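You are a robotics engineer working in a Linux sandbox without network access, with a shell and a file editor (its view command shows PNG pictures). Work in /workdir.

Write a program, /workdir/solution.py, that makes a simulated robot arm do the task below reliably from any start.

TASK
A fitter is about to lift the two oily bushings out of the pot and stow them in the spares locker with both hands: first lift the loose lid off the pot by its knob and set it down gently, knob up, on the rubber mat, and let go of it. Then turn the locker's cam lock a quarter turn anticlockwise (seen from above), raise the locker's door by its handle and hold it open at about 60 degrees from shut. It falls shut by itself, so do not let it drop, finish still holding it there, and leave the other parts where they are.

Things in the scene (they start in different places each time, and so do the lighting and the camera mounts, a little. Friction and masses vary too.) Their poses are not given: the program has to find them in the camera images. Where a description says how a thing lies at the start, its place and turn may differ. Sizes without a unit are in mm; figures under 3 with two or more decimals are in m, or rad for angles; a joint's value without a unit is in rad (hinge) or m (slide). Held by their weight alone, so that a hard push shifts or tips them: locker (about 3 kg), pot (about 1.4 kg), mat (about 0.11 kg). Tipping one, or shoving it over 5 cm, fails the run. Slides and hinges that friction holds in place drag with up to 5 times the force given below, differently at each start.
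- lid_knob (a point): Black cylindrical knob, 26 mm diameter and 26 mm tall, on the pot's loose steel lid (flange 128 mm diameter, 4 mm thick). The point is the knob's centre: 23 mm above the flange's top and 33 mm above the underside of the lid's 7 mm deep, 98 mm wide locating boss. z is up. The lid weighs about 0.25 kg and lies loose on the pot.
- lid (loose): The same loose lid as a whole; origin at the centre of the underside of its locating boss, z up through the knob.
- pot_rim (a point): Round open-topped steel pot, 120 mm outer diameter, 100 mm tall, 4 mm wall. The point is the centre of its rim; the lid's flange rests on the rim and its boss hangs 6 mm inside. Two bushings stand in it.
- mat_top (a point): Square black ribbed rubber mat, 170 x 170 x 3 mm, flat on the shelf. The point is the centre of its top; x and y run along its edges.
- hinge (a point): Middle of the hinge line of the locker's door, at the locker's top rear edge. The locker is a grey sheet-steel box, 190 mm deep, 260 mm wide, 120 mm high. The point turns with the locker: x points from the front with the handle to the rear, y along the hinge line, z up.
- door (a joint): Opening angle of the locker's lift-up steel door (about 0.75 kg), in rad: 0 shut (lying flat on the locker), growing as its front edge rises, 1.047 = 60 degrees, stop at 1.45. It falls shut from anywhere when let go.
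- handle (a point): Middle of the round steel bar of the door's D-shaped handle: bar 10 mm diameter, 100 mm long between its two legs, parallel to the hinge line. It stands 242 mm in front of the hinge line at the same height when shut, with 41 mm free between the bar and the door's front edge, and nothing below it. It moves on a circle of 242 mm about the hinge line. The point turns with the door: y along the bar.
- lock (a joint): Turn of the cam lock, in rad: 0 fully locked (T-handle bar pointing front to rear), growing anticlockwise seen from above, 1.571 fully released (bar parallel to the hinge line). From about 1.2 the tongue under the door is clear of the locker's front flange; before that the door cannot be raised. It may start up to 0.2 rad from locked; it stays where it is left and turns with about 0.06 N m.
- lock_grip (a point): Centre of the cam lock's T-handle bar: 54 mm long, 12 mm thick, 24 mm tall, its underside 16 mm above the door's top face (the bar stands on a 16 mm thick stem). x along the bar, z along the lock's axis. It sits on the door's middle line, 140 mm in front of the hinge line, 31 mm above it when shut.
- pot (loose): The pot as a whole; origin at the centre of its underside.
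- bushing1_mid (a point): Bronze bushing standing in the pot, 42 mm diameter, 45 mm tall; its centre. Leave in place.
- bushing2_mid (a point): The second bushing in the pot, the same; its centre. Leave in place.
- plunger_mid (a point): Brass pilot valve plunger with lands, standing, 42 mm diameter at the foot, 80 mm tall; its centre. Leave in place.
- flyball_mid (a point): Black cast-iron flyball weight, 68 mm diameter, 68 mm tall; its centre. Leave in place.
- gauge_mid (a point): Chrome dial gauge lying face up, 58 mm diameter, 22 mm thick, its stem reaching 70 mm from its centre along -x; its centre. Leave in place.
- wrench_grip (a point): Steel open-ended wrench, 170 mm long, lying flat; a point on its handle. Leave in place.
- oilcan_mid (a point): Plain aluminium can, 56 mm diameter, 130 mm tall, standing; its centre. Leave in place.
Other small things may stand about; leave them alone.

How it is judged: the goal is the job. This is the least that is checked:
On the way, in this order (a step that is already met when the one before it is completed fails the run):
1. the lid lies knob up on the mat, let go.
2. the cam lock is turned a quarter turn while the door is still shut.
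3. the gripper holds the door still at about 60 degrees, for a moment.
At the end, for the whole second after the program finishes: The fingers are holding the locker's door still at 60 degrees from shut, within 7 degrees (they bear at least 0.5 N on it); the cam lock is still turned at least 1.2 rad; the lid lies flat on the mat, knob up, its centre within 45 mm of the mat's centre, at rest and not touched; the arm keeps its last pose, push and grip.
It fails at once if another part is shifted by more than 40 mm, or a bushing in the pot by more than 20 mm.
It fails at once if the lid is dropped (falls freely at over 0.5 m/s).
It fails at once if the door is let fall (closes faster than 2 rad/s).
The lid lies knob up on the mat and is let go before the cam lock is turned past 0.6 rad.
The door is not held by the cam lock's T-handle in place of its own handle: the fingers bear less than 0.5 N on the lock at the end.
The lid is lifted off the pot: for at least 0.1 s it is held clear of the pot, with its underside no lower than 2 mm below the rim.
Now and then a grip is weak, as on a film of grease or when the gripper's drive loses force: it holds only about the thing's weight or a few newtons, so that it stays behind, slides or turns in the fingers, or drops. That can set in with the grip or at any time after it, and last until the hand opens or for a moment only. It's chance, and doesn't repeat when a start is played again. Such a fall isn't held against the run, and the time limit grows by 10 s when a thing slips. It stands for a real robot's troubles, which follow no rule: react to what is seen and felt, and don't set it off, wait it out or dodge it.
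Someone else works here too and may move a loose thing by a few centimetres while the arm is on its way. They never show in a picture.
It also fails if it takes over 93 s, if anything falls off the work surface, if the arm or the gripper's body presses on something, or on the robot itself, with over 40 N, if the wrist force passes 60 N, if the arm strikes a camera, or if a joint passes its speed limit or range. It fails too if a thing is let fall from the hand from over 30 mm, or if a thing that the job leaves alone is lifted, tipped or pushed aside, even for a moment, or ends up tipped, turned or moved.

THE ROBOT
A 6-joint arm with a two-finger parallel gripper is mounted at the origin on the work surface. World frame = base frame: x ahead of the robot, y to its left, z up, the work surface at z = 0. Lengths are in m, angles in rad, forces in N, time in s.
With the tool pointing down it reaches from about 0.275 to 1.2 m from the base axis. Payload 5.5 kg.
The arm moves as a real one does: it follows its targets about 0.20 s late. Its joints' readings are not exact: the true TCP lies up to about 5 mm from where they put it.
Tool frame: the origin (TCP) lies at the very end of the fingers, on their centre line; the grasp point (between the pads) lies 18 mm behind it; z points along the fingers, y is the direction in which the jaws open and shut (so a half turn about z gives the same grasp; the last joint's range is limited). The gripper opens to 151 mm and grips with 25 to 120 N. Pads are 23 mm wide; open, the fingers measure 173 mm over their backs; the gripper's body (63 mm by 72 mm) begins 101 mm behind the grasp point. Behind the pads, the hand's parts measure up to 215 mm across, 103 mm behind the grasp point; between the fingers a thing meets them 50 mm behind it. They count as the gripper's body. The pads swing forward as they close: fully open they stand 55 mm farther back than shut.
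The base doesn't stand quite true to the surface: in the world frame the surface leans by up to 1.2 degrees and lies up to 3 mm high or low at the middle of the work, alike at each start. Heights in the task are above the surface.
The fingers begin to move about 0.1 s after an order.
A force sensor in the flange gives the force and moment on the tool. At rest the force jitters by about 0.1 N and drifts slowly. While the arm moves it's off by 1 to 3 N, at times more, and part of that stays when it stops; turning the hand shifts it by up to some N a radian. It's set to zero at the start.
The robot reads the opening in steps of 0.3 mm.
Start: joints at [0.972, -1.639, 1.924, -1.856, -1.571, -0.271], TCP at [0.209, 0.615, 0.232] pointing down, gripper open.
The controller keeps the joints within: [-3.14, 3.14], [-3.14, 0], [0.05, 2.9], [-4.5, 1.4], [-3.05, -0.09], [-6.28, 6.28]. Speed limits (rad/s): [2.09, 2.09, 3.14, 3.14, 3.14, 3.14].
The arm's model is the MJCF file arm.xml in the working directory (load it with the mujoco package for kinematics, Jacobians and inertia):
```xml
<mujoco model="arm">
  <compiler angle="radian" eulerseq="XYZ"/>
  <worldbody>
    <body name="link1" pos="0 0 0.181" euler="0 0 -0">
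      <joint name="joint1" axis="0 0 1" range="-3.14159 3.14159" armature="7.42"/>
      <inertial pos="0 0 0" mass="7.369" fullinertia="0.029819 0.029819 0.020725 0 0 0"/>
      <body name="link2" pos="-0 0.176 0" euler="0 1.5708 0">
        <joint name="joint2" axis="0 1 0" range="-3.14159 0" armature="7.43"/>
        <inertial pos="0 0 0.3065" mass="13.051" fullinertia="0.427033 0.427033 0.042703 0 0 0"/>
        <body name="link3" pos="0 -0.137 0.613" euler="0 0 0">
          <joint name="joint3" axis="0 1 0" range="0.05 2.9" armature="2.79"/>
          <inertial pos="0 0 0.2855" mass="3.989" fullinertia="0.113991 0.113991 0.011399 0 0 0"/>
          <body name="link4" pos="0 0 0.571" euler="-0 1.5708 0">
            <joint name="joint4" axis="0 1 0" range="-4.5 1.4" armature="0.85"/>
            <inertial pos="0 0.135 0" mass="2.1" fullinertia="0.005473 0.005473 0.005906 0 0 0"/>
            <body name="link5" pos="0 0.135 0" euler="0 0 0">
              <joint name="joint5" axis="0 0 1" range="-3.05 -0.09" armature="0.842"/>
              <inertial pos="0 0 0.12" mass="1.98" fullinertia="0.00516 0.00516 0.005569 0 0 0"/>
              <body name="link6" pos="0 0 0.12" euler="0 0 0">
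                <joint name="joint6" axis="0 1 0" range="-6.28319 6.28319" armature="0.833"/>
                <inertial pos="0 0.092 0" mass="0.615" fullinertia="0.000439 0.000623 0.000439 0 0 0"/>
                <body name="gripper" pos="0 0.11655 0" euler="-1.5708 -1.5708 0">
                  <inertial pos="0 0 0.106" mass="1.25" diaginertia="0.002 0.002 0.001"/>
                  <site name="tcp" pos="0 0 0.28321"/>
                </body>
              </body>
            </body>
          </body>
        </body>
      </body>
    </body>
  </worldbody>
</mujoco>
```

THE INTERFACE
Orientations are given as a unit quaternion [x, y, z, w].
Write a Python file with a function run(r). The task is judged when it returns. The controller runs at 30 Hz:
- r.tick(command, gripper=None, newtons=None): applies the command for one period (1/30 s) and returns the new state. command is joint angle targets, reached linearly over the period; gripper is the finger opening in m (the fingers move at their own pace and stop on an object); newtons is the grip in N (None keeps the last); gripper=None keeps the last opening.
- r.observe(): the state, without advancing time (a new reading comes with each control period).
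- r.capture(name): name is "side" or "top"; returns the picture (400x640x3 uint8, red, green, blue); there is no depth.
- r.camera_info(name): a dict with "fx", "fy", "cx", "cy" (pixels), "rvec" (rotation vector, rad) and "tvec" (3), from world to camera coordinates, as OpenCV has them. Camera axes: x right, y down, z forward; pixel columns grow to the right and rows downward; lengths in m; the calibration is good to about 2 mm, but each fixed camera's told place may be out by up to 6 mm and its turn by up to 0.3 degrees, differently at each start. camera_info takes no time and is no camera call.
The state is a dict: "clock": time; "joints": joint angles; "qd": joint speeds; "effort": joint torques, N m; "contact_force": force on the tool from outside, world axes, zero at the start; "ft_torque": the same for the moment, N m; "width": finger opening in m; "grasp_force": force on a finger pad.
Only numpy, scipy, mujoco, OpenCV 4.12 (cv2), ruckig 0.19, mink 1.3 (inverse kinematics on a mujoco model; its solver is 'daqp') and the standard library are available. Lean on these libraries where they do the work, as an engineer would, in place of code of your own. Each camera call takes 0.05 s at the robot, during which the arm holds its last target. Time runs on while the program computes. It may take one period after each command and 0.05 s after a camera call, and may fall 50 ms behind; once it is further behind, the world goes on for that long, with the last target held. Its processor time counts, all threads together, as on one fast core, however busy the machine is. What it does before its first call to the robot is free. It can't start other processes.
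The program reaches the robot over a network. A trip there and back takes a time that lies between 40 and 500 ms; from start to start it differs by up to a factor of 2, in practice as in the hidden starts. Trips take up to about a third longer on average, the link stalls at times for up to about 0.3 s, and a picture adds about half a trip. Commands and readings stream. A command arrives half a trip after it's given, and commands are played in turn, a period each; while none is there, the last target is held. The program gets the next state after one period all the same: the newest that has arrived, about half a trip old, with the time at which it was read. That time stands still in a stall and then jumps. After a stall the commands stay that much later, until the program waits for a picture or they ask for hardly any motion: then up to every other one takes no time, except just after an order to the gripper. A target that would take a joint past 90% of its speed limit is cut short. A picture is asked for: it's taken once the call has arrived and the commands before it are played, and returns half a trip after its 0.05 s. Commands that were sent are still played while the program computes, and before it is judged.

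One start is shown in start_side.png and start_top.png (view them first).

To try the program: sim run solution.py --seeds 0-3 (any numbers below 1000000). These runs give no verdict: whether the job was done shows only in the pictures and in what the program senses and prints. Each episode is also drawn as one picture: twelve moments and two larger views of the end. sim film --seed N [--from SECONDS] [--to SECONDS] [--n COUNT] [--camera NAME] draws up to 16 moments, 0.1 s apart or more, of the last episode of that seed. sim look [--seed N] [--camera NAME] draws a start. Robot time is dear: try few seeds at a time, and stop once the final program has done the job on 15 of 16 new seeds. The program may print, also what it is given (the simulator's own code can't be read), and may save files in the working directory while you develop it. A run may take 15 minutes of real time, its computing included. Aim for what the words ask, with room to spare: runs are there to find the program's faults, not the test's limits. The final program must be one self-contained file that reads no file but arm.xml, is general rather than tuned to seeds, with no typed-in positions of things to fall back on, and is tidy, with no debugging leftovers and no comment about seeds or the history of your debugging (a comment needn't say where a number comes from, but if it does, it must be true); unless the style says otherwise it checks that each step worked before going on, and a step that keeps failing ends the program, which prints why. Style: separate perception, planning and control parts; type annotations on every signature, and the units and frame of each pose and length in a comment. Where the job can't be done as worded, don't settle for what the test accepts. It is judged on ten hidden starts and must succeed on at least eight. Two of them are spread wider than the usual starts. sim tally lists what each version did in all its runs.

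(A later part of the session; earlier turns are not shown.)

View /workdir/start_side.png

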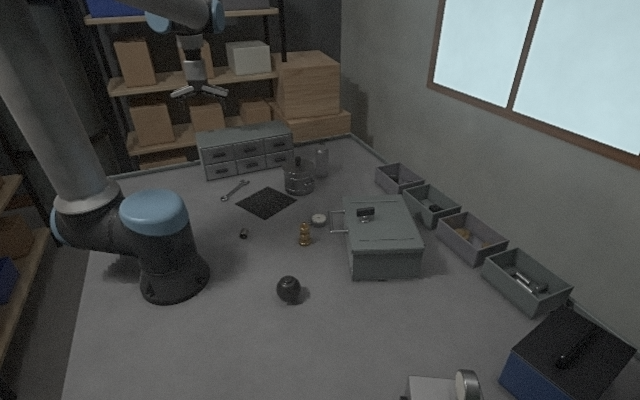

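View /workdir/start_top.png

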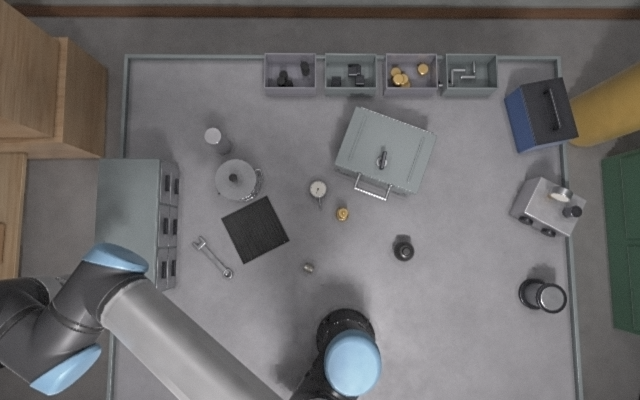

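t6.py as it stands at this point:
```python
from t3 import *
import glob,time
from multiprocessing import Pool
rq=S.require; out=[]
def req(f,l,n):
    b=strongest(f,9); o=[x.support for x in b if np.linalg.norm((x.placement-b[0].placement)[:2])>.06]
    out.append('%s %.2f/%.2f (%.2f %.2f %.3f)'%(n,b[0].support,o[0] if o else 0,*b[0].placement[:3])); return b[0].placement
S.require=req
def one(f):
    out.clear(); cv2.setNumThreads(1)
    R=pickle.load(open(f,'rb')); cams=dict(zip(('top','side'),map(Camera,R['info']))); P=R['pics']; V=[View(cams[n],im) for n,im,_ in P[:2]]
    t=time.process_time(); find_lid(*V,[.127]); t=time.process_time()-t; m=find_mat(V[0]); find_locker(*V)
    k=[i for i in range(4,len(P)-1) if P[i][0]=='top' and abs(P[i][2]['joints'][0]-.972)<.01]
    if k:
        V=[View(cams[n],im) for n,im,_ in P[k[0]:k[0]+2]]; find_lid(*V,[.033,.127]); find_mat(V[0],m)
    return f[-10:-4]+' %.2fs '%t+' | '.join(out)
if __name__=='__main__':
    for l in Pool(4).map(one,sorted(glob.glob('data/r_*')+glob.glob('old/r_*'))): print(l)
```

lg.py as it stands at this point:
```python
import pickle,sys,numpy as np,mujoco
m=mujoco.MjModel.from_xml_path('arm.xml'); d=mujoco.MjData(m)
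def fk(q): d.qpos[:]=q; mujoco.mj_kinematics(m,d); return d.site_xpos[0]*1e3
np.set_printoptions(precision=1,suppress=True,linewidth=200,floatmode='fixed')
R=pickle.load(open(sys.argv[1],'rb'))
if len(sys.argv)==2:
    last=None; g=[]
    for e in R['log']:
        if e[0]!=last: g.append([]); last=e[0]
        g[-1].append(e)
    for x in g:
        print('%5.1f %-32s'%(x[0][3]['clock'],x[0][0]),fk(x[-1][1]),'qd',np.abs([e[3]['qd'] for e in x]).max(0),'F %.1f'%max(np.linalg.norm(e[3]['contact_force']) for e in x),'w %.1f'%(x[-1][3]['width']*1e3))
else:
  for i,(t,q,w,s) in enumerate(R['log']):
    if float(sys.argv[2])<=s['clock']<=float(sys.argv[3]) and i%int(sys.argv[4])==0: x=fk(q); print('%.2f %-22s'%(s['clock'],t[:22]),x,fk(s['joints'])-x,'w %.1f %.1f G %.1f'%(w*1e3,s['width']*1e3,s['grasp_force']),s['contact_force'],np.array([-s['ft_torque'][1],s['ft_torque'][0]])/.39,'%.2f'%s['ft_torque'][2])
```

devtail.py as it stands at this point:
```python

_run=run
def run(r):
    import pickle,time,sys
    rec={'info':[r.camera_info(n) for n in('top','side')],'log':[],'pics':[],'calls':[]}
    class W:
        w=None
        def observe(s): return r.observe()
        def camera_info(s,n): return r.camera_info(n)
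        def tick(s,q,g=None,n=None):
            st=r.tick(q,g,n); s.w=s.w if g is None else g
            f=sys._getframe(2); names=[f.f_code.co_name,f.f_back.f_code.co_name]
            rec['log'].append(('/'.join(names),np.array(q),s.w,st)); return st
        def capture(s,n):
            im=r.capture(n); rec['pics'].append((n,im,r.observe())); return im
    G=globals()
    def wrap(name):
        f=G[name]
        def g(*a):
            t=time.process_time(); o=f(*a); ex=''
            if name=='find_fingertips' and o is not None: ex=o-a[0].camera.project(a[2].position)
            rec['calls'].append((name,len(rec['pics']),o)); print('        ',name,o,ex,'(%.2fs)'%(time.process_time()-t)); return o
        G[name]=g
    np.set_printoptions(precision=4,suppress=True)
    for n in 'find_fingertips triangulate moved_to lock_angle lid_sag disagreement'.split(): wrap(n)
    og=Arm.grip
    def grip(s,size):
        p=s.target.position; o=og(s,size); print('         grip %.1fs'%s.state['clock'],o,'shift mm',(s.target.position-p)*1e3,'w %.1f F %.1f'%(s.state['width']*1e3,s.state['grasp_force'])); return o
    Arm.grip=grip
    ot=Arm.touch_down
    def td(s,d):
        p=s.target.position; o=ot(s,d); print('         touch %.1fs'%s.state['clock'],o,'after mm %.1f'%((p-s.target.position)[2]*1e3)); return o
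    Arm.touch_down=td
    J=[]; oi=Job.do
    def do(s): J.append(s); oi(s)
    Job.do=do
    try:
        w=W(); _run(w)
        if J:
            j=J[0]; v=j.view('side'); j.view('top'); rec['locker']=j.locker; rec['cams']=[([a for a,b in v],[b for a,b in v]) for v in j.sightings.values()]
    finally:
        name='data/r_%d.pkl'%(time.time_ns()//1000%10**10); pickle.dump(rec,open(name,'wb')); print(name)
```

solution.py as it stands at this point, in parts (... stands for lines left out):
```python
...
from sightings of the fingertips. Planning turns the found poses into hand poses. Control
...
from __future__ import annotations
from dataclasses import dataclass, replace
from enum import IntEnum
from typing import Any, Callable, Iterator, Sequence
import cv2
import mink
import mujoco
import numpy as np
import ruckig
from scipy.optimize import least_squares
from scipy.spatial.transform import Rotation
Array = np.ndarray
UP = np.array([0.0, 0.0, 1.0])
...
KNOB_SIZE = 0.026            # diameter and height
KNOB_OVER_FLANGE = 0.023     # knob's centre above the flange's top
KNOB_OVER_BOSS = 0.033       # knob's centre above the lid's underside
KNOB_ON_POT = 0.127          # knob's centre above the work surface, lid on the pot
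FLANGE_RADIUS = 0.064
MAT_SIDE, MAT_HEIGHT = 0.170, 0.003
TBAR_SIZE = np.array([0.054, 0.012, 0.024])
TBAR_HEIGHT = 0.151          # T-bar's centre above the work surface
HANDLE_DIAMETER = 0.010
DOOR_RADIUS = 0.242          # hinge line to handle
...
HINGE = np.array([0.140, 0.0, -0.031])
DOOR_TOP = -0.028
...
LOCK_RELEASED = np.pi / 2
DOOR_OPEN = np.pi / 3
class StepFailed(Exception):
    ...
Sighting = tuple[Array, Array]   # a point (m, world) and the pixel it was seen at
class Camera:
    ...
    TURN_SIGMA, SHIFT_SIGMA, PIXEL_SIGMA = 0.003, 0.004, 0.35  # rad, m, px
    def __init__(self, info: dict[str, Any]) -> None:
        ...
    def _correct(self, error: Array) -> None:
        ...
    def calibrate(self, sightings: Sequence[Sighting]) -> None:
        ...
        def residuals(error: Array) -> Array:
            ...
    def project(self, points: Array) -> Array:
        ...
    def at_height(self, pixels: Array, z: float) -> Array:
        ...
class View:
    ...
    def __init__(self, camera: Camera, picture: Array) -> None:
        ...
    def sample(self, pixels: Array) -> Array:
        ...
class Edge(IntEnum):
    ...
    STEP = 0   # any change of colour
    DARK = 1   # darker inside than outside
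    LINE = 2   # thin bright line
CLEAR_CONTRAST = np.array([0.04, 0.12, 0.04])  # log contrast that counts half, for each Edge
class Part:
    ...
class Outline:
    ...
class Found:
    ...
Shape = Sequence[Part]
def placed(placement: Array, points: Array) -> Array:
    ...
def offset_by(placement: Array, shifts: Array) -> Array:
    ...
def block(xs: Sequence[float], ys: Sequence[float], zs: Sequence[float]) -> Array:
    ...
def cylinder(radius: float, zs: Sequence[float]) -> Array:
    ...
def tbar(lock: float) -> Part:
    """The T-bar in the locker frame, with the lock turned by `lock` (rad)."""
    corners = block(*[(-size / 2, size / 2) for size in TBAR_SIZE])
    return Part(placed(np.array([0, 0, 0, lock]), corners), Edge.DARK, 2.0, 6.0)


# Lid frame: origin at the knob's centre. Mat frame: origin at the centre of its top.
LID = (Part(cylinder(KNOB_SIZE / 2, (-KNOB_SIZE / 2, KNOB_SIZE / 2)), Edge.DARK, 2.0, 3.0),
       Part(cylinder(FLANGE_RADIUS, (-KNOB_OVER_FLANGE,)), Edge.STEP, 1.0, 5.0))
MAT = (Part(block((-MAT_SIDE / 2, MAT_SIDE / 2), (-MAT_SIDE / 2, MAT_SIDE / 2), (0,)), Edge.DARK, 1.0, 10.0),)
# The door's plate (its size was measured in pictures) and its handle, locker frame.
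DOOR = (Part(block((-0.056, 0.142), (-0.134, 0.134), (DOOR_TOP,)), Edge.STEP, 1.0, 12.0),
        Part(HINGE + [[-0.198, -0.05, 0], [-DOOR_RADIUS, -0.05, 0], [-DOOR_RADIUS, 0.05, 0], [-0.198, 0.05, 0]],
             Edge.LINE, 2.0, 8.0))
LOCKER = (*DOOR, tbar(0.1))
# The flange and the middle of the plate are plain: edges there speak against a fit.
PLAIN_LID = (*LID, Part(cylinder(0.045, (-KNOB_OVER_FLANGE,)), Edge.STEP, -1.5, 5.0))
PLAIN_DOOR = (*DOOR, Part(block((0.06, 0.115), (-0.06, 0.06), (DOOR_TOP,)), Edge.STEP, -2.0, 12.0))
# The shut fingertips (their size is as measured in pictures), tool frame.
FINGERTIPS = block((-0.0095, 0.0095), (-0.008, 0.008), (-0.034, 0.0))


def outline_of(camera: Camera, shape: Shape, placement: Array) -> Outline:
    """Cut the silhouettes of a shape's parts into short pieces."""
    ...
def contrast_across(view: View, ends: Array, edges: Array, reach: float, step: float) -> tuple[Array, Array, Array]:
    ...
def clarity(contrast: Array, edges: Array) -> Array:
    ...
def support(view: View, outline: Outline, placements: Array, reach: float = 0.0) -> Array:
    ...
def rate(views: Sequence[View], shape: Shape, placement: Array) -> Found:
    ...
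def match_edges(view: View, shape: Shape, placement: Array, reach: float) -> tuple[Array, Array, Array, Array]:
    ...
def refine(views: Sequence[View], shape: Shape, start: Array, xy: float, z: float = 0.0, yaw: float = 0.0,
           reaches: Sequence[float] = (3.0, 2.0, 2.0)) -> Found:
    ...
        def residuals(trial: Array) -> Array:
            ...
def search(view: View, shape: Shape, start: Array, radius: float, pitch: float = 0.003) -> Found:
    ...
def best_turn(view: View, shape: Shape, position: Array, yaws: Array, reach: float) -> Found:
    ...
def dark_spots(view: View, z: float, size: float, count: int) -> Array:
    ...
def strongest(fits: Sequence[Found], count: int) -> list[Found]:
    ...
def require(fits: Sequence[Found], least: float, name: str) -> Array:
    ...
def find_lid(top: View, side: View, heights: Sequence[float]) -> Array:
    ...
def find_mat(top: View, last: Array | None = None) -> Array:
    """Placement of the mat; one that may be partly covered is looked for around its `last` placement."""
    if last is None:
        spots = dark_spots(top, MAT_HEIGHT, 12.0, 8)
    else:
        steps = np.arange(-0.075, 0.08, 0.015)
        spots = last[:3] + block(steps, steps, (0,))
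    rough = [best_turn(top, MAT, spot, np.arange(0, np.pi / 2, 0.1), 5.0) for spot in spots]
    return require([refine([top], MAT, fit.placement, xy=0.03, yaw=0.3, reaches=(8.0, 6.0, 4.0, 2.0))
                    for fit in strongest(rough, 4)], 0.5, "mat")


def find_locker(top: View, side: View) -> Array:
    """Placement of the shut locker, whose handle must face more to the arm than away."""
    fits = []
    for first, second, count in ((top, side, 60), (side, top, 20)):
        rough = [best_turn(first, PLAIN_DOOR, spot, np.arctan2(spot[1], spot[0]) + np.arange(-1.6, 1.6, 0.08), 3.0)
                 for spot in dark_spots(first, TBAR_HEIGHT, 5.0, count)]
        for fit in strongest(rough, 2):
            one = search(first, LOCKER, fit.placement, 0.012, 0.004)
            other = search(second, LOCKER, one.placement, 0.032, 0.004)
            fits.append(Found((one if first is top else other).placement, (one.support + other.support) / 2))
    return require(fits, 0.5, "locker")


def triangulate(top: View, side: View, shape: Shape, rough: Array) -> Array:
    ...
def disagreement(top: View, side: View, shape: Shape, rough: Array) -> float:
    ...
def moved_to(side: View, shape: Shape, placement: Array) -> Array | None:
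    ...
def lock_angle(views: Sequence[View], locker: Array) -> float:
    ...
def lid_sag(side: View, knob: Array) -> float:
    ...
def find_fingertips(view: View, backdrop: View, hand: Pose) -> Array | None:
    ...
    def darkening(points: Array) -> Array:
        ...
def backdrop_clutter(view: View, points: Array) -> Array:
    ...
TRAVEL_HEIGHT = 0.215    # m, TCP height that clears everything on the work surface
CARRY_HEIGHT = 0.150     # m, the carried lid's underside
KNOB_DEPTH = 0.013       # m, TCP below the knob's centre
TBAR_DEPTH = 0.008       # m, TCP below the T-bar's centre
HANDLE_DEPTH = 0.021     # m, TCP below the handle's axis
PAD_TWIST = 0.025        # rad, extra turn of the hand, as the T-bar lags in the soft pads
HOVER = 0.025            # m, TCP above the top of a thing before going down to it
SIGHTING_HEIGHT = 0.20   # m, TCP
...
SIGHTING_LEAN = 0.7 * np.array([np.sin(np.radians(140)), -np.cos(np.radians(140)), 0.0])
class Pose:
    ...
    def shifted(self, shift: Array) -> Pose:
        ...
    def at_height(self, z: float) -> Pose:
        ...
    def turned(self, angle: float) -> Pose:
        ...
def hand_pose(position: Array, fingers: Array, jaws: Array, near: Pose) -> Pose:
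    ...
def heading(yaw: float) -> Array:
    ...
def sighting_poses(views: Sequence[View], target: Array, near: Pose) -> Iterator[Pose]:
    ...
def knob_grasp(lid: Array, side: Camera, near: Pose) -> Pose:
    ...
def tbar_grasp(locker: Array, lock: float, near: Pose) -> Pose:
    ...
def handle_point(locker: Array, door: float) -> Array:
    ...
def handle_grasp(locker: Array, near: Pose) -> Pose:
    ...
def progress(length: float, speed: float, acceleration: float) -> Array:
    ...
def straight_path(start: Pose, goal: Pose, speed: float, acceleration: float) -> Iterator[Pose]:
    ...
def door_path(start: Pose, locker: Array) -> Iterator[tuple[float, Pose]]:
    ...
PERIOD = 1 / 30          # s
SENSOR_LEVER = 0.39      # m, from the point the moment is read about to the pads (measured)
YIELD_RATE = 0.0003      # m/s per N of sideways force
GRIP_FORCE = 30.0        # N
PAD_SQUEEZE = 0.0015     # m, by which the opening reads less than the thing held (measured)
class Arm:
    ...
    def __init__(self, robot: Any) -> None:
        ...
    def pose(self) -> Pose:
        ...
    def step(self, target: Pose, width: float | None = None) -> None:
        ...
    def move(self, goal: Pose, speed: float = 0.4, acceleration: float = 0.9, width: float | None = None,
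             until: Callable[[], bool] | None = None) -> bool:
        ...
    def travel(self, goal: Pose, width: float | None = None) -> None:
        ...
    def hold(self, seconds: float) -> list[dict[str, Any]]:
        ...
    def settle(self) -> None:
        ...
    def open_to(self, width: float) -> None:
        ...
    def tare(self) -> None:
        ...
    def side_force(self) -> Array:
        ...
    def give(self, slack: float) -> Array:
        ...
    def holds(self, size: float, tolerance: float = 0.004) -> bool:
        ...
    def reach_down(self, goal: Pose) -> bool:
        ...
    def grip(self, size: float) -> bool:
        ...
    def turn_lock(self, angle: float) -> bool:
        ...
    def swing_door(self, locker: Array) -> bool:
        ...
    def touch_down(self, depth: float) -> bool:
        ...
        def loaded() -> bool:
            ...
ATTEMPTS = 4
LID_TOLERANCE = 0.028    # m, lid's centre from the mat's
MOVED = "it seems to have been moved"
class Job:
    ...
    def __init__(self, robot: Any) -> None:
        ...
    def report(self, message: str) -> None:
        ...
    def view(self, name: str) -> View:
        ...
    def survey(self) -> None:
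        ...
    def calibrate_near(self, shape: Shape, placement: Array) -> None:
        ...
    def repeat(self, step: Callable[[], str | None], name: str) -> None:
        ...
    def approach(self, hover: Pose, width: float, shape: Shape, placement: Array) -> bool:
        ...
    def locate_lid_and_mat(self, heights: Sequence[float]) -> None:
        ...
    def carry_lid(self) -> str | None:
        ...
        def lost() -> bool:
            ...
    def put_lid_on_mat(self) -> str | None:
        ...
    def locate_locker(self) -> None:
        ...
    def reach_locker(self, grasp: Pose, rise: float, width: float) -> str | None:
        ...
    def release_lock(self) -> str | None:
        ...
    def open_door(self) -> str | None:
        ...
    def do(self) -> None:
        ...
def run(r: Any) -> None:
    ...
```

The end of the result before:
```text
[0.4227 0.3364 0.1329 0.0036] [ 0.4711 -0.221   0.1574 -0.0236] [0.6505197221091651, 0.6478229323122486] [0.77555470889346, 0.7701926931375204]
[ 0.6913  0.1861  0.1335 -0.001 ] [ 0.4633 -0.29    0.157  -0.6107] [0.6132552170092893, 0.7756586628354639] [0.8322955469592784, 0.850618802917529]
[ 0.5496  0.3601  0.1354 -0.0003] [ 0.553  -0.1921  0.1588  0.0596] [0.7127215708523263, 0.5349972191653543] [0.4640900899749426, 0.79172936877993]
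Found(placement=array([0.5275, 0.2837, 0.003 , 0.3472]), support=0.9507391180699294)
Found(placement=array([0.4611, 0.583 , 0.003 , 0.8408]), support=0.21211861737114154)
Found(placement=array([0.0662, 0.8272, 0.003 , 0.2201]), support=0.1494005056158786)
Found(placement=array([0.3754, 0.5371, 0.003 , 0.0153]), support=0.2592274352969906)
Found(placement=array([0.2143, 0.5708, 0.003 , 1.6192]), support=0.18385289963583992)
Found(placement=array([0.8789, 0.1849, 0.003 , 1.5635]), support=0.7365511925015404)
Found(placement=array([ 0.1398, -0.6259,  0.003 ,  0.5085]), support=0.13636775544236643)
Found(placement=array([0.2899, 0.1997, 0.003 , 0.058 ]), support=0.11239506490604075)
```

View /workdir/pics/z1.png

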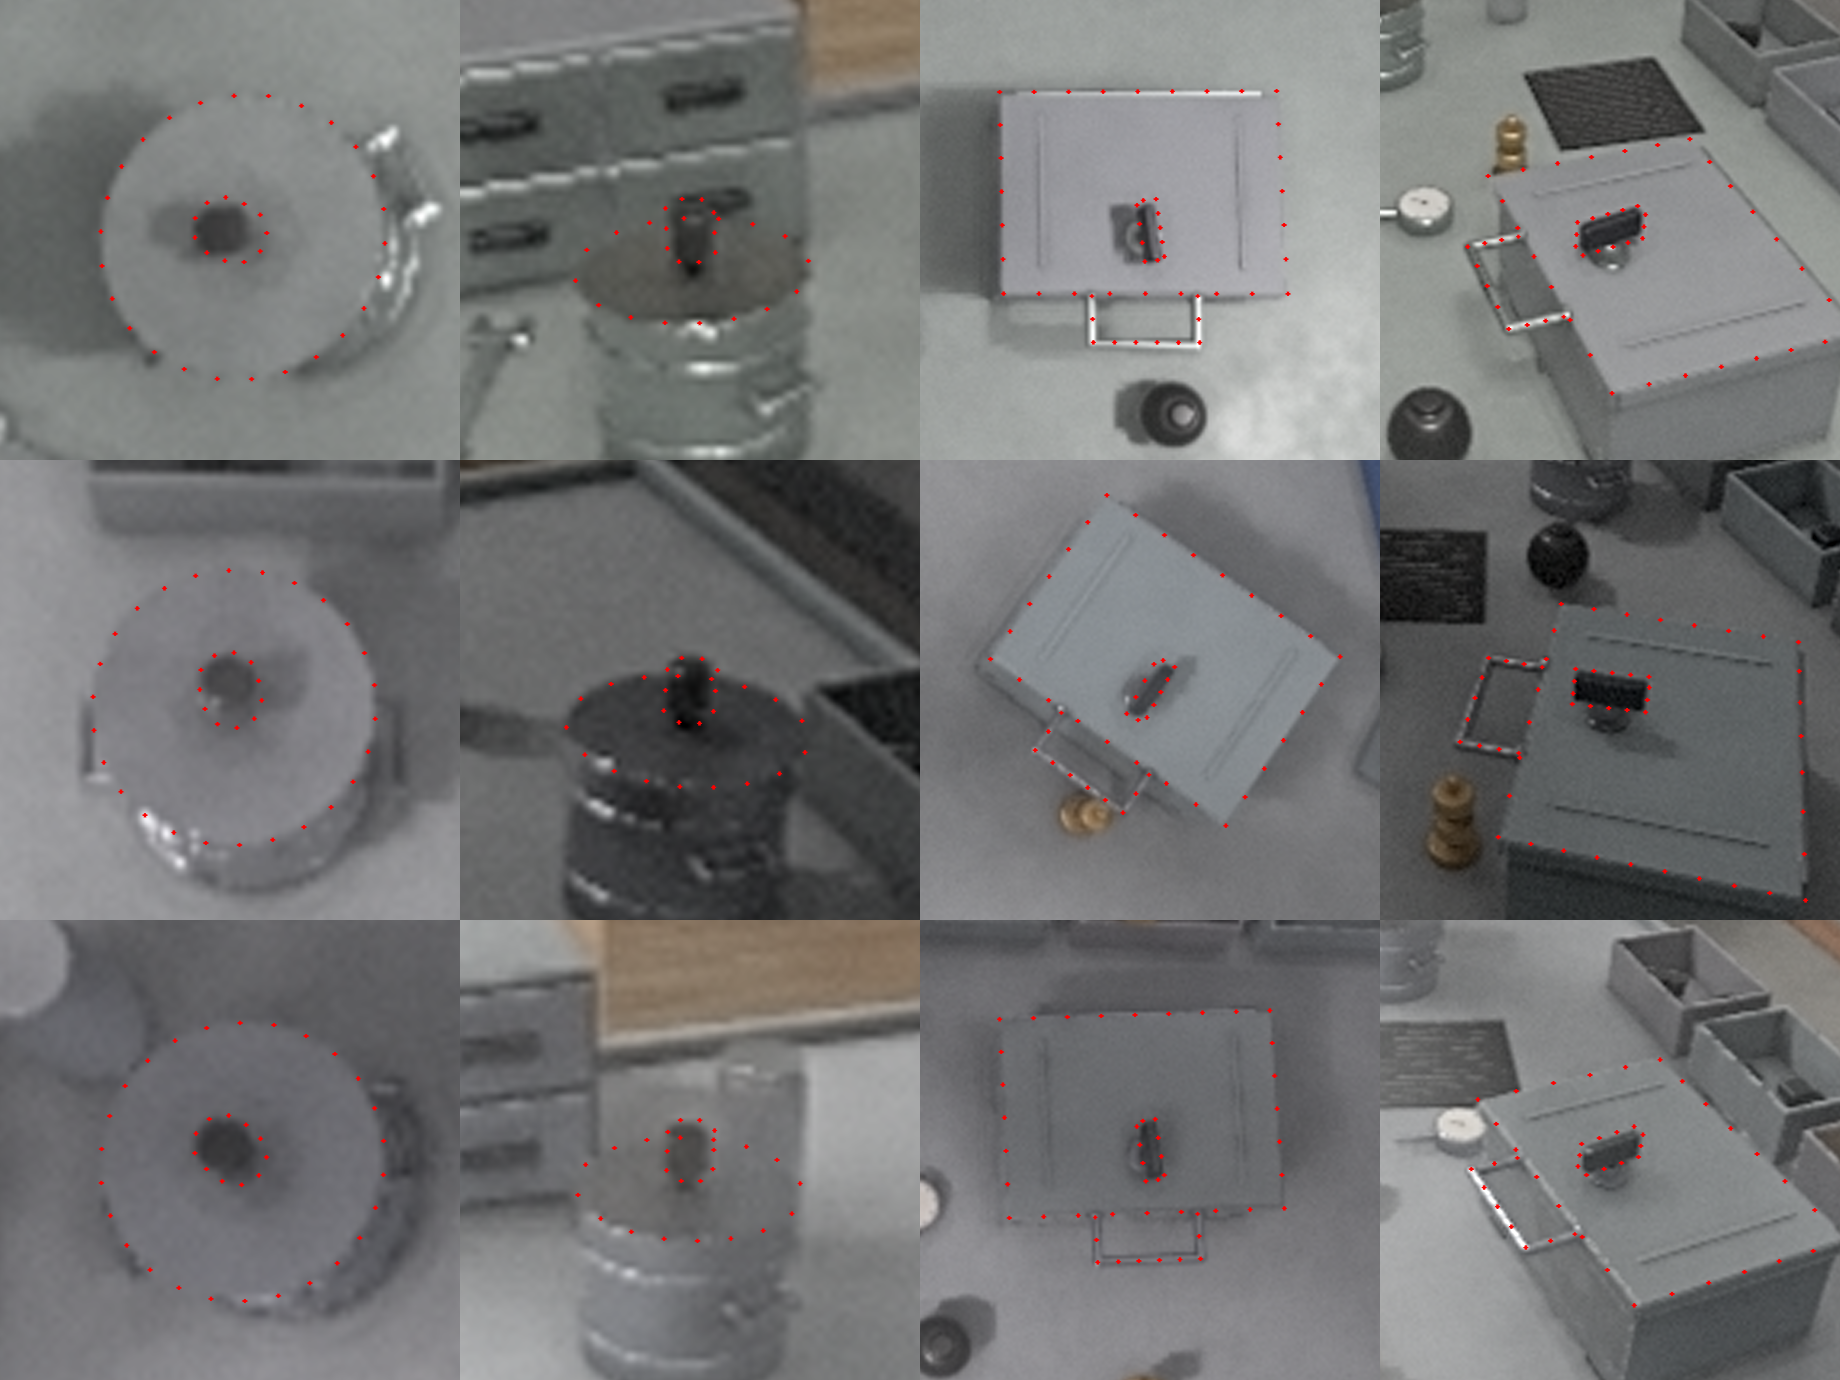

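```bash
cd /workdir; python - <<'E'
s=open('solution.py').read()
def rep(a,b):
    global s
    assert a in s,a
    s=s.replace(a,b)
rep("# The flange and the middle of the plate are plain: edges there speak against a fit.\n","# The middles of the flange, the mat (crossing its ribs) and the door are plain: edges there speak against a fit.\n")
rep("PLAIN_DOOR =","PLAIN_MAT = (*MAT, Part(0.07 * np.array([[1, 0, 0], [0, 1, 0], [-1, 0, 0], [0, -1, 0]]), Edge.STEP, -0.8, 10.0))\nPLAIN_DOOR =")
rep('''    return require([refine([top], MAT, fit.placement, xy=0.03, yaw=0.3, reaches=(8.0, 6.0, 4.0, 2.0))
                    for fit in strongest(rough, 4)], 0.5, "mat")
''','''    fits = [refine([top], MAT, fit.placement, xy=0.03, yaw=0.3, reaches=(8.0, 6.0, 4.0, 2.0))
            for fit in strongest(rough, 4)]
    if last is None:
        fits = [rate([top], PLAIN_MAT, fit.placement) for fit in fits]
    return require(fits, 0.45, "mat")
''')
rep('require(fits, 0.5, "locker")','require(fits, 0.45, "locker")')
rep("LID = (Part(cylinder(KNOB_SIZE / 2, (-KNOB_SIZE / 2, KNOB_SIZE / 2))","# The knob's dark patch looks about 1 mm smaller all round than the knob is.\nLID = (Part(cylinder(0.012, (-0.012, 0.012))")
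open('solution.py','w').write(s)
s=open('devtail.py').read()
rep("            st=r.tick(q,g,n);","""            f=sys._getframe(2); nm=f.f_code.co_name+'/'+f.f_back.f_code.co_name
            for key,(at,wd,dur) in FAULTS.items():
                if key in nm: cnt[key]=cnt.get(key,0)+1
                if key in cnt:
                    if cnt[key]>at and key not in nm: cnt[key]+=1
                    if cnt[key]==at and key in nm: g=wd; print('   INJECT',key)
                    if dur and cnt[key]==at+dur: g=0.
            st=r.tick(q,g,n);""")
rep("    class W:","    cnt={}\n    class W:")
open('devtail.py','w').write('\nFAULTS={}'+s)
E
OMP_NUM_THREADS=1 python t6.py | cut -c1-90; mv data/r_* old
mk(){ (cat solution.py devtail.py; echo "FAULTS=$2") > $1; }
mk f1.py "{'move/carry_lid':(65,.034,8),'turn_lock':(15,.03,0)}"; mk f2.py "{'move/carry_lid':(12,.034,8),'swing_door':(120,.03,12)}"
(sim run f1.py --seeds 16-17; sim run f2.py --seeds 18) | grep -v -e 'moved_to None' -e find_fing -e disagr
```

```text
215015 0.24s lid 0.82/0.25 (0.44 0.36 0.127) | mat 0.85/0.20 (0.64 0.20 0.003) | locker 0.
648552 0.27s lid 0.89/0.40 (0.51 0.17 0.127) | mat 0.87/0.31 (0.45 0.39 0.003) | locker 0.
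761384 0.29s lid 0.90/0.37 (0.42 0.24 0.127) | mat 0.83/0.16 (0.58 0.20 0.003) | locker 0.
538742 0.35s lid 0.88/0.38 (0.64 0.17 0.127) | mat 0.87/0.31 (0.41 0.38 0.003) | locker 0.
316133 0.27s lid 0.62/0.40 (0.42 0.34 0.127) | mat 0.89/0.08 (0.66 0.16 0.003) | locker 0.
673884 0.30s lid 0.63/0.40 (0.69 0.19 0.127) | mat 0.89/0.18 (0.44 0.11 0.003) | locker 0.
824959 0.32s lid 0.86/0.28 (0.67 0.24 0.127) | mat 0.87/0.18 (0.44 0.21 0.003) | locker 0.
444183 0.24s lid 0.85/0.41 (0.60 0.20 0.127) | mat 0.89/0.27 (0.44 0.19 0.003) | locker 0.
125400 0.23s lid 0.84/0.36 (0.36 0.30 0.127) | mat 0.91/0.01 (0.59 0.26 0.003) | locker 0.
874499 0.26s lid 0.81/0.38 (0.42 0.36 0.127) | mat 0.91/0.14 (0.68 0.18 0.003) | locker 0.
998430 0.27s lid 0.84/0.36 (0.36 0.30 0.127) | mat 0.91/0.01 (0.59 0.26 0.003) | locker 0.
657036 0.27s lid 0.81/0.38 (0.42 0.36 0.127) | mat 0.91/0.14 (0.68 0.18 0.003) | locker 0.
078721 0.19s lid 0.91/0.32 (0.53 0.35 0.127) | mat 0.92/0.19 (0.65 0.14 0.003) | locker 0.
230024 0.31s lid 0.80/0.48 (0.36 0.27 0.127) | mat 0.90/0.51 (0.53 0.28 0.003) | locker 0.
664514 0.37s lid 0.84/0.37 (0.54 0.27 0.127) | mat 0.88/0.37 (0.56 0.12 0.003) | locker 0.
444068 0.41s lid 0.75/0.28 (0.69 0.19 0.127) | mat 0.86/0.12 (0.40 0.39 0.003) | locker 0.
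757055 0.26s lid 0.80/0.37 (0.58 0.32 0.127) | mat 0.90/0.35 (0.38 0.21 0.003) | locker 0.
636508 0.26s lid 0.82/0.40 (0.41 0.21 0.127) | mat 0.90/0.15 (0.63 0.28 0.003) | locker 0.
014042 0.29s lid 0.79/0.29 (0.65 0.27 0.127) | mat 0.91/0.04 (0.46 0.15 0.003) | locker 0.
865841 0.29s lid 0.82/0.25 (0.44 0.36 0.127) | mat 0.85/0.20 (0.64 0.20 0.003) | locker 0.
246293 0.32s lid 0.66/0.38 (0.55 0.36 0.127) | mat 0.92/0.03 (0.55 0.17 0.003) | locker 0.
223653 0.36s lid 0.78/0.19 (0.48 0.34 0.127) | mat 0.94/0.18 (0.43 0.17 0.003) | locker 0.
526273 0.48s lid 0.81/0.18 (0.57 0.31 0.127) | mat 0.83/0.05 (0.34 0.35 0.003) | locker 0.
seed 16: ran (95.49 s, 3.34 s of it while the program computed)
  peaks (forces smoothed over 0.04 s; joint_speed as a share of its limit): {'wrist_N': 8.72, 'joint_speed': 0.79}; upsets: ['mat was moved 20 mm at 3.2 s']
  printed:
             triangulate [0.426  0.3401 0.1316 0.0051]  (0.04s)
             triangulate [0.6658 0.1629 0.0101 1.44  ]  (0.04s)
             grip 11.5s True shift mm [ 0.0343 -0.0097  0.5   ] w 24.3 F 29.9
             triangulate [0.4217 0.341  0.1303 0.0017]  (0.05s)
             triangulate [0.6853 0.159  0.0106 1.4395]  (0.04s)
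     15.8 s  lid onto the mat: the lid slipped out
             grip 23.7s True shift mm [ 0.5836 -0.2421  0.5   ] w 24.3 F 30.1
       INJECT move/carry_lid
             triangulate [ 0.4248  0.3383  0.1324 -0.0013]  (0.03s)
             triangulate [0.6853 0.159  0.0106 1.4397]  (0.02s)
     29.3 s  lid onto the mat: the lid slipped out
             grip 36.7s True shift mm [ 0.0506 -0.0162  0.5   ] w 24.0 F 29.8
             lid_sag 0.002  (0.00s)
             touch 47.4s True after mm 6.7
             triangulate [0.6833 0.1614 0.0454 0.0003]  (0.04s)
             triangulate [0.6852 0.159  0.0108 1.4401]  (0.04s)
     51.8 s  lid onto the mat: done
             triangulate [ 0.4729 -0.2186  0.1566 -0.0291]  (0.03s)
             lock_angle 0.13999999999999999  (0.24s)
             grip 64.2s True shift mm [-0.0797  0.0585  0.5   ] w 10.1 F 29.7
       INJECT turn_lock
             lock_angle 0.30000000000000004  (0.21s)
     67.3 s  releasing the lock: the T-bar stayed behind, at 0.30 rad
             grip 72.8s True shift mm [-0.1469  0.1342  0.5   ] w 10.4 F 28.7
             lock_angle 1.5  (0.16s)
     78.1 s  releasing the lock: done
             grip 85.2s True shift mm [ 0.3654 -0.1449  0.5   ] w 7.6 F 29.9
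     93.5 s  opening the door: done
    data/r_6116638064.pkl
seed 17: ran (85.31 s, 3.05 s of it while the program computed)
  peaks (forces smoothed over 0.04 s; joint_speed as a share of its limit): {'wrist_N': 12.41, 'joint_speed': 0.64}
  printed:
             triangulate [ 0.6913  0.187   0.1341 -0.0016]  (0.04s)
             triangulate [0.4435 0.1047 0.0037 1.1674]  (0.03s)
             grip 11.3s True shift mm [ 0.0336 -0.0245  0.5   ] w 24.3 F 29.8
       INJECT move/carry_lid
             lid_sag -0.004  (0.00s)
             triangulate [0.5073 0.1126 0.04   0.0035]  (0.03s)
             triangulate [0.4462 0.105  0.0026 1.151 ]  (0.03s)
     18.6 s  lid onto the mat: the lid slipped out
             grip 27.2s True shift mm [ 0.3221 -0.1684  0.5   ] w 24.3 F 29.8
             lid_sag 0.004  (0.00s)
             touch 38.6s True after mm 8.7
             triangulate [0.4441 0.1062 0.0377 0.0002]  (0.04s)
             triangulate [0.4461 0.1048 0.0034 1.1506]  (0.03s)
     42.7 s  lid onto the mat: done
             triangulate [ 0.4635 -0.2895  0.1564 -0.6107]  (0.03s)
             lock_angle -0.020000000000000004  (0.25s)
             grip 54.7s True shift mm [-0.2744 -0.647   0.5   ] w 10.1 F 29.8
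       INJECT turn_lock
             lock_angle 0.1  (0.19s)
     57.7 s  releasing the lock: the T-bar stayed behind, at 0.10 rad
             grip 63.4s True shift mm [-0.4392 -0.8153  0.5   ] w 10.1 F 29.6
             lock_angle 1.5799999999999998  (0.20s)
     68.8 s  releasing the lock: done
             grip 75.3s True shift mm [ 0.4946 -0.3208  0.5   ] w 7.6 F 29.9
     83.5 s  opening the door: done
    data/r_6068423090.pkl
seed 16 drawn, picture: /workdir/pics/film_38_16.png
seed 17 drawn, picture: /workdir/pics/film_38_17.png
2 run
seed 18: ran (85.06 s, 2.75 s of it while the program computed)
  peaks (forces smoothed over 0.04 s; joint_speed as a share of its limit): {'wrist_N': 10.29, 'joint_speed': 0.63}; upsets: ['mat was moved 35 mm at 9.5 s']
  printed:
             triangulate [ 0.6022  0.1968  0.1355 -0.0019]  (0.03s)
             triangulate [0.4384 0.1863 0.0059 1.2045]  (0.03s)
             grip 11.8s True shift mm [ 0.0335 -0.0153  0.5   ] w 24.3 F 29.8
       INJECT move/carry_lid
             triangulate [ 0.6008  0.1976  0.1348 -0.0045]  (0.03s)
             triangulate [0.4481 0.2195 0.0066 1.2057]  (0.03s)
     16.7 s  lid onto the mat: the lid slipped out
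             grip 24.6s True shift mm [ 0.0057 -0.0209  0.5   ] w 24.3 F 29.8
             lid_sag 0.001  (0.00s)
             touch 35.3s True after mm 8.6
             triangulate [ 0.4467  0.2199  0.0412 -0.001 ]  (0.04s)
             triangulate [0.448  0.2195 0.0064 1.206 ]  (0.03s)
     39.1 s  lid onto the mat: done
             triangulate [ 0.5146 -0.1225  0.1593 -0.0711]  (0.04s)
             lock_angle 0.18000000000000002  (0.25s)
             grip 51.0s True shift mm [ 0.0795 -0.9014  0.5   ] w 10.1 F 29.7
             lock_angle 1.54  (0.19s)
     56.4 s  releasing the lock: done
             grip 62.9s True shift mm [0.6106 0.0021 0.5   ] w 7.6 F 29.9
       INJECT swing_door
     68.6 s  opening the door: the handle slipped
             grip 74.9s True shift mm [ 0.6365 -0.0437  0.5   ] w 7.6 F 30.0
     83.1 s  opening the door: done
    data/r_6253113209.pkl
seed 18 drawn, picture: /workdir/pics/film_39_18.png
1 run
```

```bash
cd /workdir; python lg.py data/r_6116638064.pkl 9.5 13.6 2; sim film --seed 16 --from 10.5 --to 13.5 --n 8 --camera side
```

View /workdir/pics/film_38_17.png

```text
9.53 settle/reach_down      [426.0 340.1 118.6] [ 0.0 -0.0  9.6] w 64.0 63.9 G 0.0 [ 0.1 -0.1 -0.0] [ 0.0 -0.0] -0.01
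9.59 settle/reach_down      [426.0 340.1 118.6] [0.0 0.0 6.9] w 64.0 63.9 G 0.0 [0.3 0.4 0.5] [-0.0 -0.0] -0.01
9.66 settle/reach_down      [426.0 340.1 118.6] [-0.0 -0.0  4.5] w 64.0 63.9 G 0.0 [-0.2 -0.5 -0.5] [ 0.0 -0.1] -0.01
9.72 settle/reach_down      [426.0 340.1 118.6] [-0.1 -0.0  2.8] w 64.0 63.9 G 0.0 [-0.3  0.2 -0.3] [ 0.0 -0.0] 0.01
9.78 settle/reach_down      [426.0 340.1 118.6] [-0.0 -0.0  1.6] w 64.0 63.9 G 0.0 [ 0.4 -0.1  0.1] [ 0.0 -0.0] 0.01
9.86 settle/reach_down      [426.0 340.1 118.6] [-0.1 -0.0  0.7] w 64.0 63.9 G 0.0 [ 0.4 -0.1 -0.2] [ 0.0 -0.0] -0.01
9.90 settle/reach_down      [426.0 340.1 118.6] [-0.1 -0.0  0.4] w 64.0 63.9 G 0.0 [ 0.2 -0.2  0.7] [ 0.1 -0.1] -0.00
9.99 settle/reach_down      [426.0 340.1 118.6] [-0.0 -0.0  0.2] w 64.0 63.9 G 0.0 [ 0.3 -0.2  0.3] [ 0.1 -0.1] -0.01
10.06 hold/tare              [426.0 340.1 118.6] [-0.0 -0.0  0.1] w 64.0 63.9 G 0.0 [ 0.4 -0.1  0.7] [ 0.1 -0.0] -0.00
10.10 grip/grip              [426.0 340.1 118.6] [0.0 0.0 0.1] w 41.3 63.9 G 0.0 [0.3 0.2 0.3] [ 0.0 -0.1] 0.00
10.18 grip/grip              [426.0 340.1 118.6] [-0.0  0.0  0.0] w 40.0 63.9 G 0.0 [0.1 0.1 0.3] [ 0.0 -0.0] -0.00
10.26 grip/grip              [426.0 340.1 118.6] [-0.0  0.0 -0.0] w 38.7 63.9 G 0.0 [ 0.1 -0.0  0.4] [ 0.0 -0.1] 0.01
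10.32 grip/grip              [426.0 340.1 118.6] [-0.0 -0.0 -0.0] w 37.3 63.9 G 0.0 [0.1 0.1 0.2] [ 0.0 -0.0] 0.02
10.38 grip/grip              [426.0 340.1 118.6] [-0.0 -0.0 -0.0] w 36.0 63.9 G 0.0 [-0.1 -0.2  0.4] [ 0.1 -0.1] 0.00
10.45 grip/grip              [426.0 340.1 118.6] [-0.0  0.0  0.0] w 34.7 56.2 G 0.0 [0.1 0.0 0.4] [ 0.0 -0.1] 0.01
10.52 grip/grip              [426.0 340.1 118.6] [-0.0  0.0 -0.0] w 33.3 45.6 G 0.0 [0.2 0.2 0.2] [ 0.1 -0.0] 0.00
10.58 grip/grip              [426.0 340.1 118.6] [ 0.0 -0.0  0.0] w 32.0 38.2 G 0.0 [ 0.3 -0.2  0.2] [ 0.1 -0.0] 0.01
10.65 grip/grip              [426.0 340.1 118.6] [-0.0  0.0 -0.0] w 30.7 36.9 G 0.0 [0.3 0.0 0.7] [ 0.1 -0.0] 0.01
10.72 grip/grip              [426.0 340.1 118.6] [0.0 0.0 0.0] w 29.3 35.5 G 0.0 [ 0.2 -0.2  0.7] [ 0.0 -0.0] 0.00
10.79 grip/grip              [426.0 340.1 118.6] [-0.0  0.0 -0.0] w 28.0 34.1 G 0.0 [0.1 0.1 0.4] [ 0.1 -0.1] 0.01
10.86 grip/grip              [426.0 340.1 118.6] [ 0.0 -0.0 -0.0] w 26.7 32.8 G 0.0 [0.3 0.3 0.8] [ 0.1 -0.1] 0.00
10.92 grip/grip              [426.0 340.1 118.6] [0.0 0.0 0.0] w 25.3 31.4 G 0.0 [ 0.3 -0.2  0.7] [ 0.0 -0.1] 0.02
10.99 grip/grip              [426.0 340.1 118.6] [-0.0  0.0 -0.0] w 24.0 30.0 G 0.0 [ 0.0 -0.1  0.6] [ 0.1 -0.0] 0.01
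11.05 grip/grip              [426.0 340.1 119.1] [ 0.1 -0.0 -0.4] w 0.0 28.7 G 0.1 [ 0.6 -0.1  0.7] [ 0.3 -0.1] -0.00
11.12 grip/grip              [426.0 340.1 119.1] [ 0.1 -0.0 -0.4] w 0.0 27.6 G 0.1 [ 0.6 -0.2  0.8] [ 0.4 -0.1] -0.00
11.18 grip/grip              [426.0 340.1 119.1] [ 0.1 -0.0 -0.4] w 0.0 26.2 G 0.9 [ 0.8 -0.2  1.2] [ 0.7 -0.3] 0.00
11.26 grip/grip              [426.0 340.1 119.1] [ 0.2  0.1 -0.2] w 0.0 25.1 G 14.4 [-0.6 -0.0  4.1] [-0.3 -0.4] 0.01
11.32 grip/grip              [426.0 340.1 119.1] [0.3 0.2 0.0] w 0.0 24.3 G 29.7 [0.1 0.1 3.0] [ 0.4 -0.1] -0.01
11.38 grip/grip              [426.0 340.1 119.1] [0.3 0.1 0.1] w 0.0 24.3 G 29.8 [1.0 0.6 1.7] [ 1.3 -0.2] 0.01
11.46 grip/grip              [426.0 340.1 119.1] [0.3 0.1 0.1] w 0.0 24.3 G 29.9 [1.3 0.0 1.0] [ 1.4 -0.1] 0.03
11.53 move/carry_lid         [426.0 340.1 119.1] [0.2 0.1 0.1] w 0.0 24.6 G 25.0 [ 1.8 -0.1 -0.1] [ 1.6 -0.2] 0.02
11.59 move/carry_lid         [426.0 340.1 119.4] [ 0.1  0.0 -0.3] w 0.0 25.4 G 9.9 [ 0.7  0.1 -0.7] [ 0.6 -0.2] 0.01
11.66 move/carry_lid         [426.0 340.1 120.5] [-0.0 -0.0 -1.4] w 0.0 25.4 G 9.5 [ 0.8  0.3 -0.3] [ 0.7 -0.0] 0.01
11.72 move/carry_lid         [426.0 340.1 122.8] [-0.0 -0.0 -3.7] w 0.0 25.4 G 9.4 [ 0.7  0.2 -0.5] [ 0.6 -0.0] 0.01
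11.79 move/carry_lid         [426.0 340.1 126.5] [-0.0 -0.0 -7.4] w 0.0 25.4 G 9.4 [ 0.7  0.3 -0.7] [0.6 0.0] 0.00
11.86 move/carry_lid         [426.0 340.1 131.5] [ -0.0  -0.0 -12.4] w 0.0 25.4 G 9.4 [ 0.7 -0.1 -0.4] [ 0.6 -0.1] 0.01
11.92 move/carry_lid         [426.0 340.1 137.5] [ -0.0  -0.0 -18.2] w 0.0 25.4 G 9.3 [ 0.7  0.4 -0.7] [ 0.8 -0.1] 0.01
11.97 move/carry_lid         [426.0 340.1 144.1] [ -0.1  -0.1 -24.2] w 0.0 25.4 G 9.1 [ 0.4  0.1 -1.2] [ 0.5 -0.1] 0.01
12.06 move/carry_lid         [426.0 340.1 150.7] [ -0.1  -0.0 -29.0] w 0.0 25.4 G 8.4 [-0.1  0.8 -0.7] [ 0.6 -0.1] -0.01
12.12 move/carry_lid         [426.0 340.1 156.8] [ -0.1  -0.1 -32.4] w 0.0 25.4 G 7.5 [ 0.1  0.0 -1.1] [ 0.4 -0.1] 0.01
12.19 move/carry_lid         [426.0 340.1 162.0] [ -0.1  -0.1 -33.7] w 0.0 25.4 G 6.2 [-0.9  0.3 -0.7] [-0.0  0.0] 0.01
12.25 move/carry_lid         [426.0 340.1 165.9] [ -0.1  -0.0 -33.3] w 0.0 25.1 G 8.0 [-0.5  1.0 -0.1] [-0.3  0.1] -0.01
12.30 move/carry_lid         [426.0 340.1 168.4] [ -0.1  -0.0 -31.7] w 0.0 24.8 G 9.1 [-0.4  0.4 -1.3] [-0.4  0.1] 0.00
12.38 move/carry_lid         [426.0 340.1 169.6] [  0.1  -0.0 -25.3] w 0.0 18.8 G 0.0 [ 2.6 -1.3  1.0] [ 1.7 -0.4] 0.03
12.46 open_to/put_lid_on_mat [426.0 340.1 169.9] [  0.1   0.0 -18.8] w 50.0 1.1 G 0.0 [-0.9 -1.0 -0.1] [ 0.0 -0.0] -0.01
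12.51 open_to/put_lid_on_mat [426.0 340.1 169.9] [  0.1   0.1 -14.6] w 50.0 0.0 G 0.0 [ 0.2 -0.9  0.4] [0.0 0.0] 0.01
12.57 open_to/put_lid_on_mat [426.0 340.1 169.9] [ 0.2  0.1 -9.7] w 50.0 0.0 G 0.0 [ 0.4 -0.3  0.4] [0.0 0.0] -0.00
12.59 open_to/put_lid_on_mat [426.0 340.1 169.9] [ 0.1  0.1 -8.7] w 50.0 0.0 G 0.0 [-0.4 -0.6 -0.0] [-0.0 -0.0] 0.01
12.72 open_to/put_lid_on_mat [426.0 340.1 169.9] [ 0.2  0.1 -2.8] w 50.0 0.0 G 0.0 [ 0.7 -0.7 -0.1] [ 0.0 -0.0] 0.01
12.78 open_to/put_lid_on_mat [426.0 340.1 169.9] [ 0.1  0.1 -1.5] w 50.0 7.6 G 0.0 [ 0.5 -0.4 -0.1] [ 0.0 -0.0] 0.01
12.86 open_to/put_lid_on_mat [426.0 340.1 169.9] [ 0.1  0.0 -0.7] w 50.0 19.7 G 0.0 [ 0.2 -0.1  0.1] [ 0.1 -0.0] 0.01
12.93 open_to/put_lid_on_mat [426.0 340.1 169.9] [ 0.1  0.0 -0.3] w 50.0 30.3 G 0.0 [0.3 0.5 0.2] [0.0 0.0] -0.01
12.99 open_to/put_lid_on_mat [426.0 340.1 169.9] [ 0.0  0.0 -0.2] w 50.0 41.0 G 0.0 [ 0.7 -0.1 -0.0] [0.0 0.0] 0.02
13.05 open_to/put_lid_on_mat [426.0 340.1 169.9] [ 0.0  0.0 -0.1] w 50.0 49.1 G 0.0 [ 0.4 -0.2 -0.2] [0.0 0.0] 0.02
13.11 move/travel            [426.0 340.1 170.1] [ 0.0 -0.0 -0.3] w 50.0 50.0 G 0.0 [ 0.4 -0.2 -0.3] [0.1 0.0] -0.00
13.18 move/travel            [426.0 340.1 172.0] [ 0.0 -0.0 -2.2] w 50.0 50.0 G 0.0 [ 0.4  0.2 -0.2] [ 0.0 -0.0] 0.00
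13.26 move/travel            [426.0 340.1 177.0] [ 0.0 -0.0 -7.1] w 50.0 50.0 G 0.0 [ 0.6  0.1 -0.1] [ 0.1 -0.0] 0.01
13.32 move/travel            [426.0 340.1 184.8] [  0.0   0.0 -14.9] w 50.0 50.0 G 0.0 [ 0.3 -0.2 -0.0] [ 0.0 -0.0] -0.01
13.38 move/travel            [426.0 340.1 194.0] [ -0.0   0.0 -24.1] w 50.0 50.0 G 0.0 [ 0.2 -0.2 -0.2] [ 0.0 -0.0] 0.00
13.45 move/travel            [426.0 340.1 202.9] [ -0.0  -0.0 -32.8] w 50.0 50.0 G 0.0 [ 0.3 -0.2 -0.2] [ 0.1 -0.0] 0.03
13.52 move/travel            [426.0 340.1 210.0] [ -0.1  -0.1 -38.9] w 50.0 50.0 G 0.0 [ 0.8 -0.3 -1.1] [ 0.1 -0.0] -0.00
13.59 move/travel            [426.0 340.1 213.8] [ -0.2  -0.1 -39.4] w 50.0 50.0 G 0.0 [ 0.7 -0.1 -0.8] [-0.0 -0.1] 0.01
picture: /workdir/pics/part_0_16.png
```

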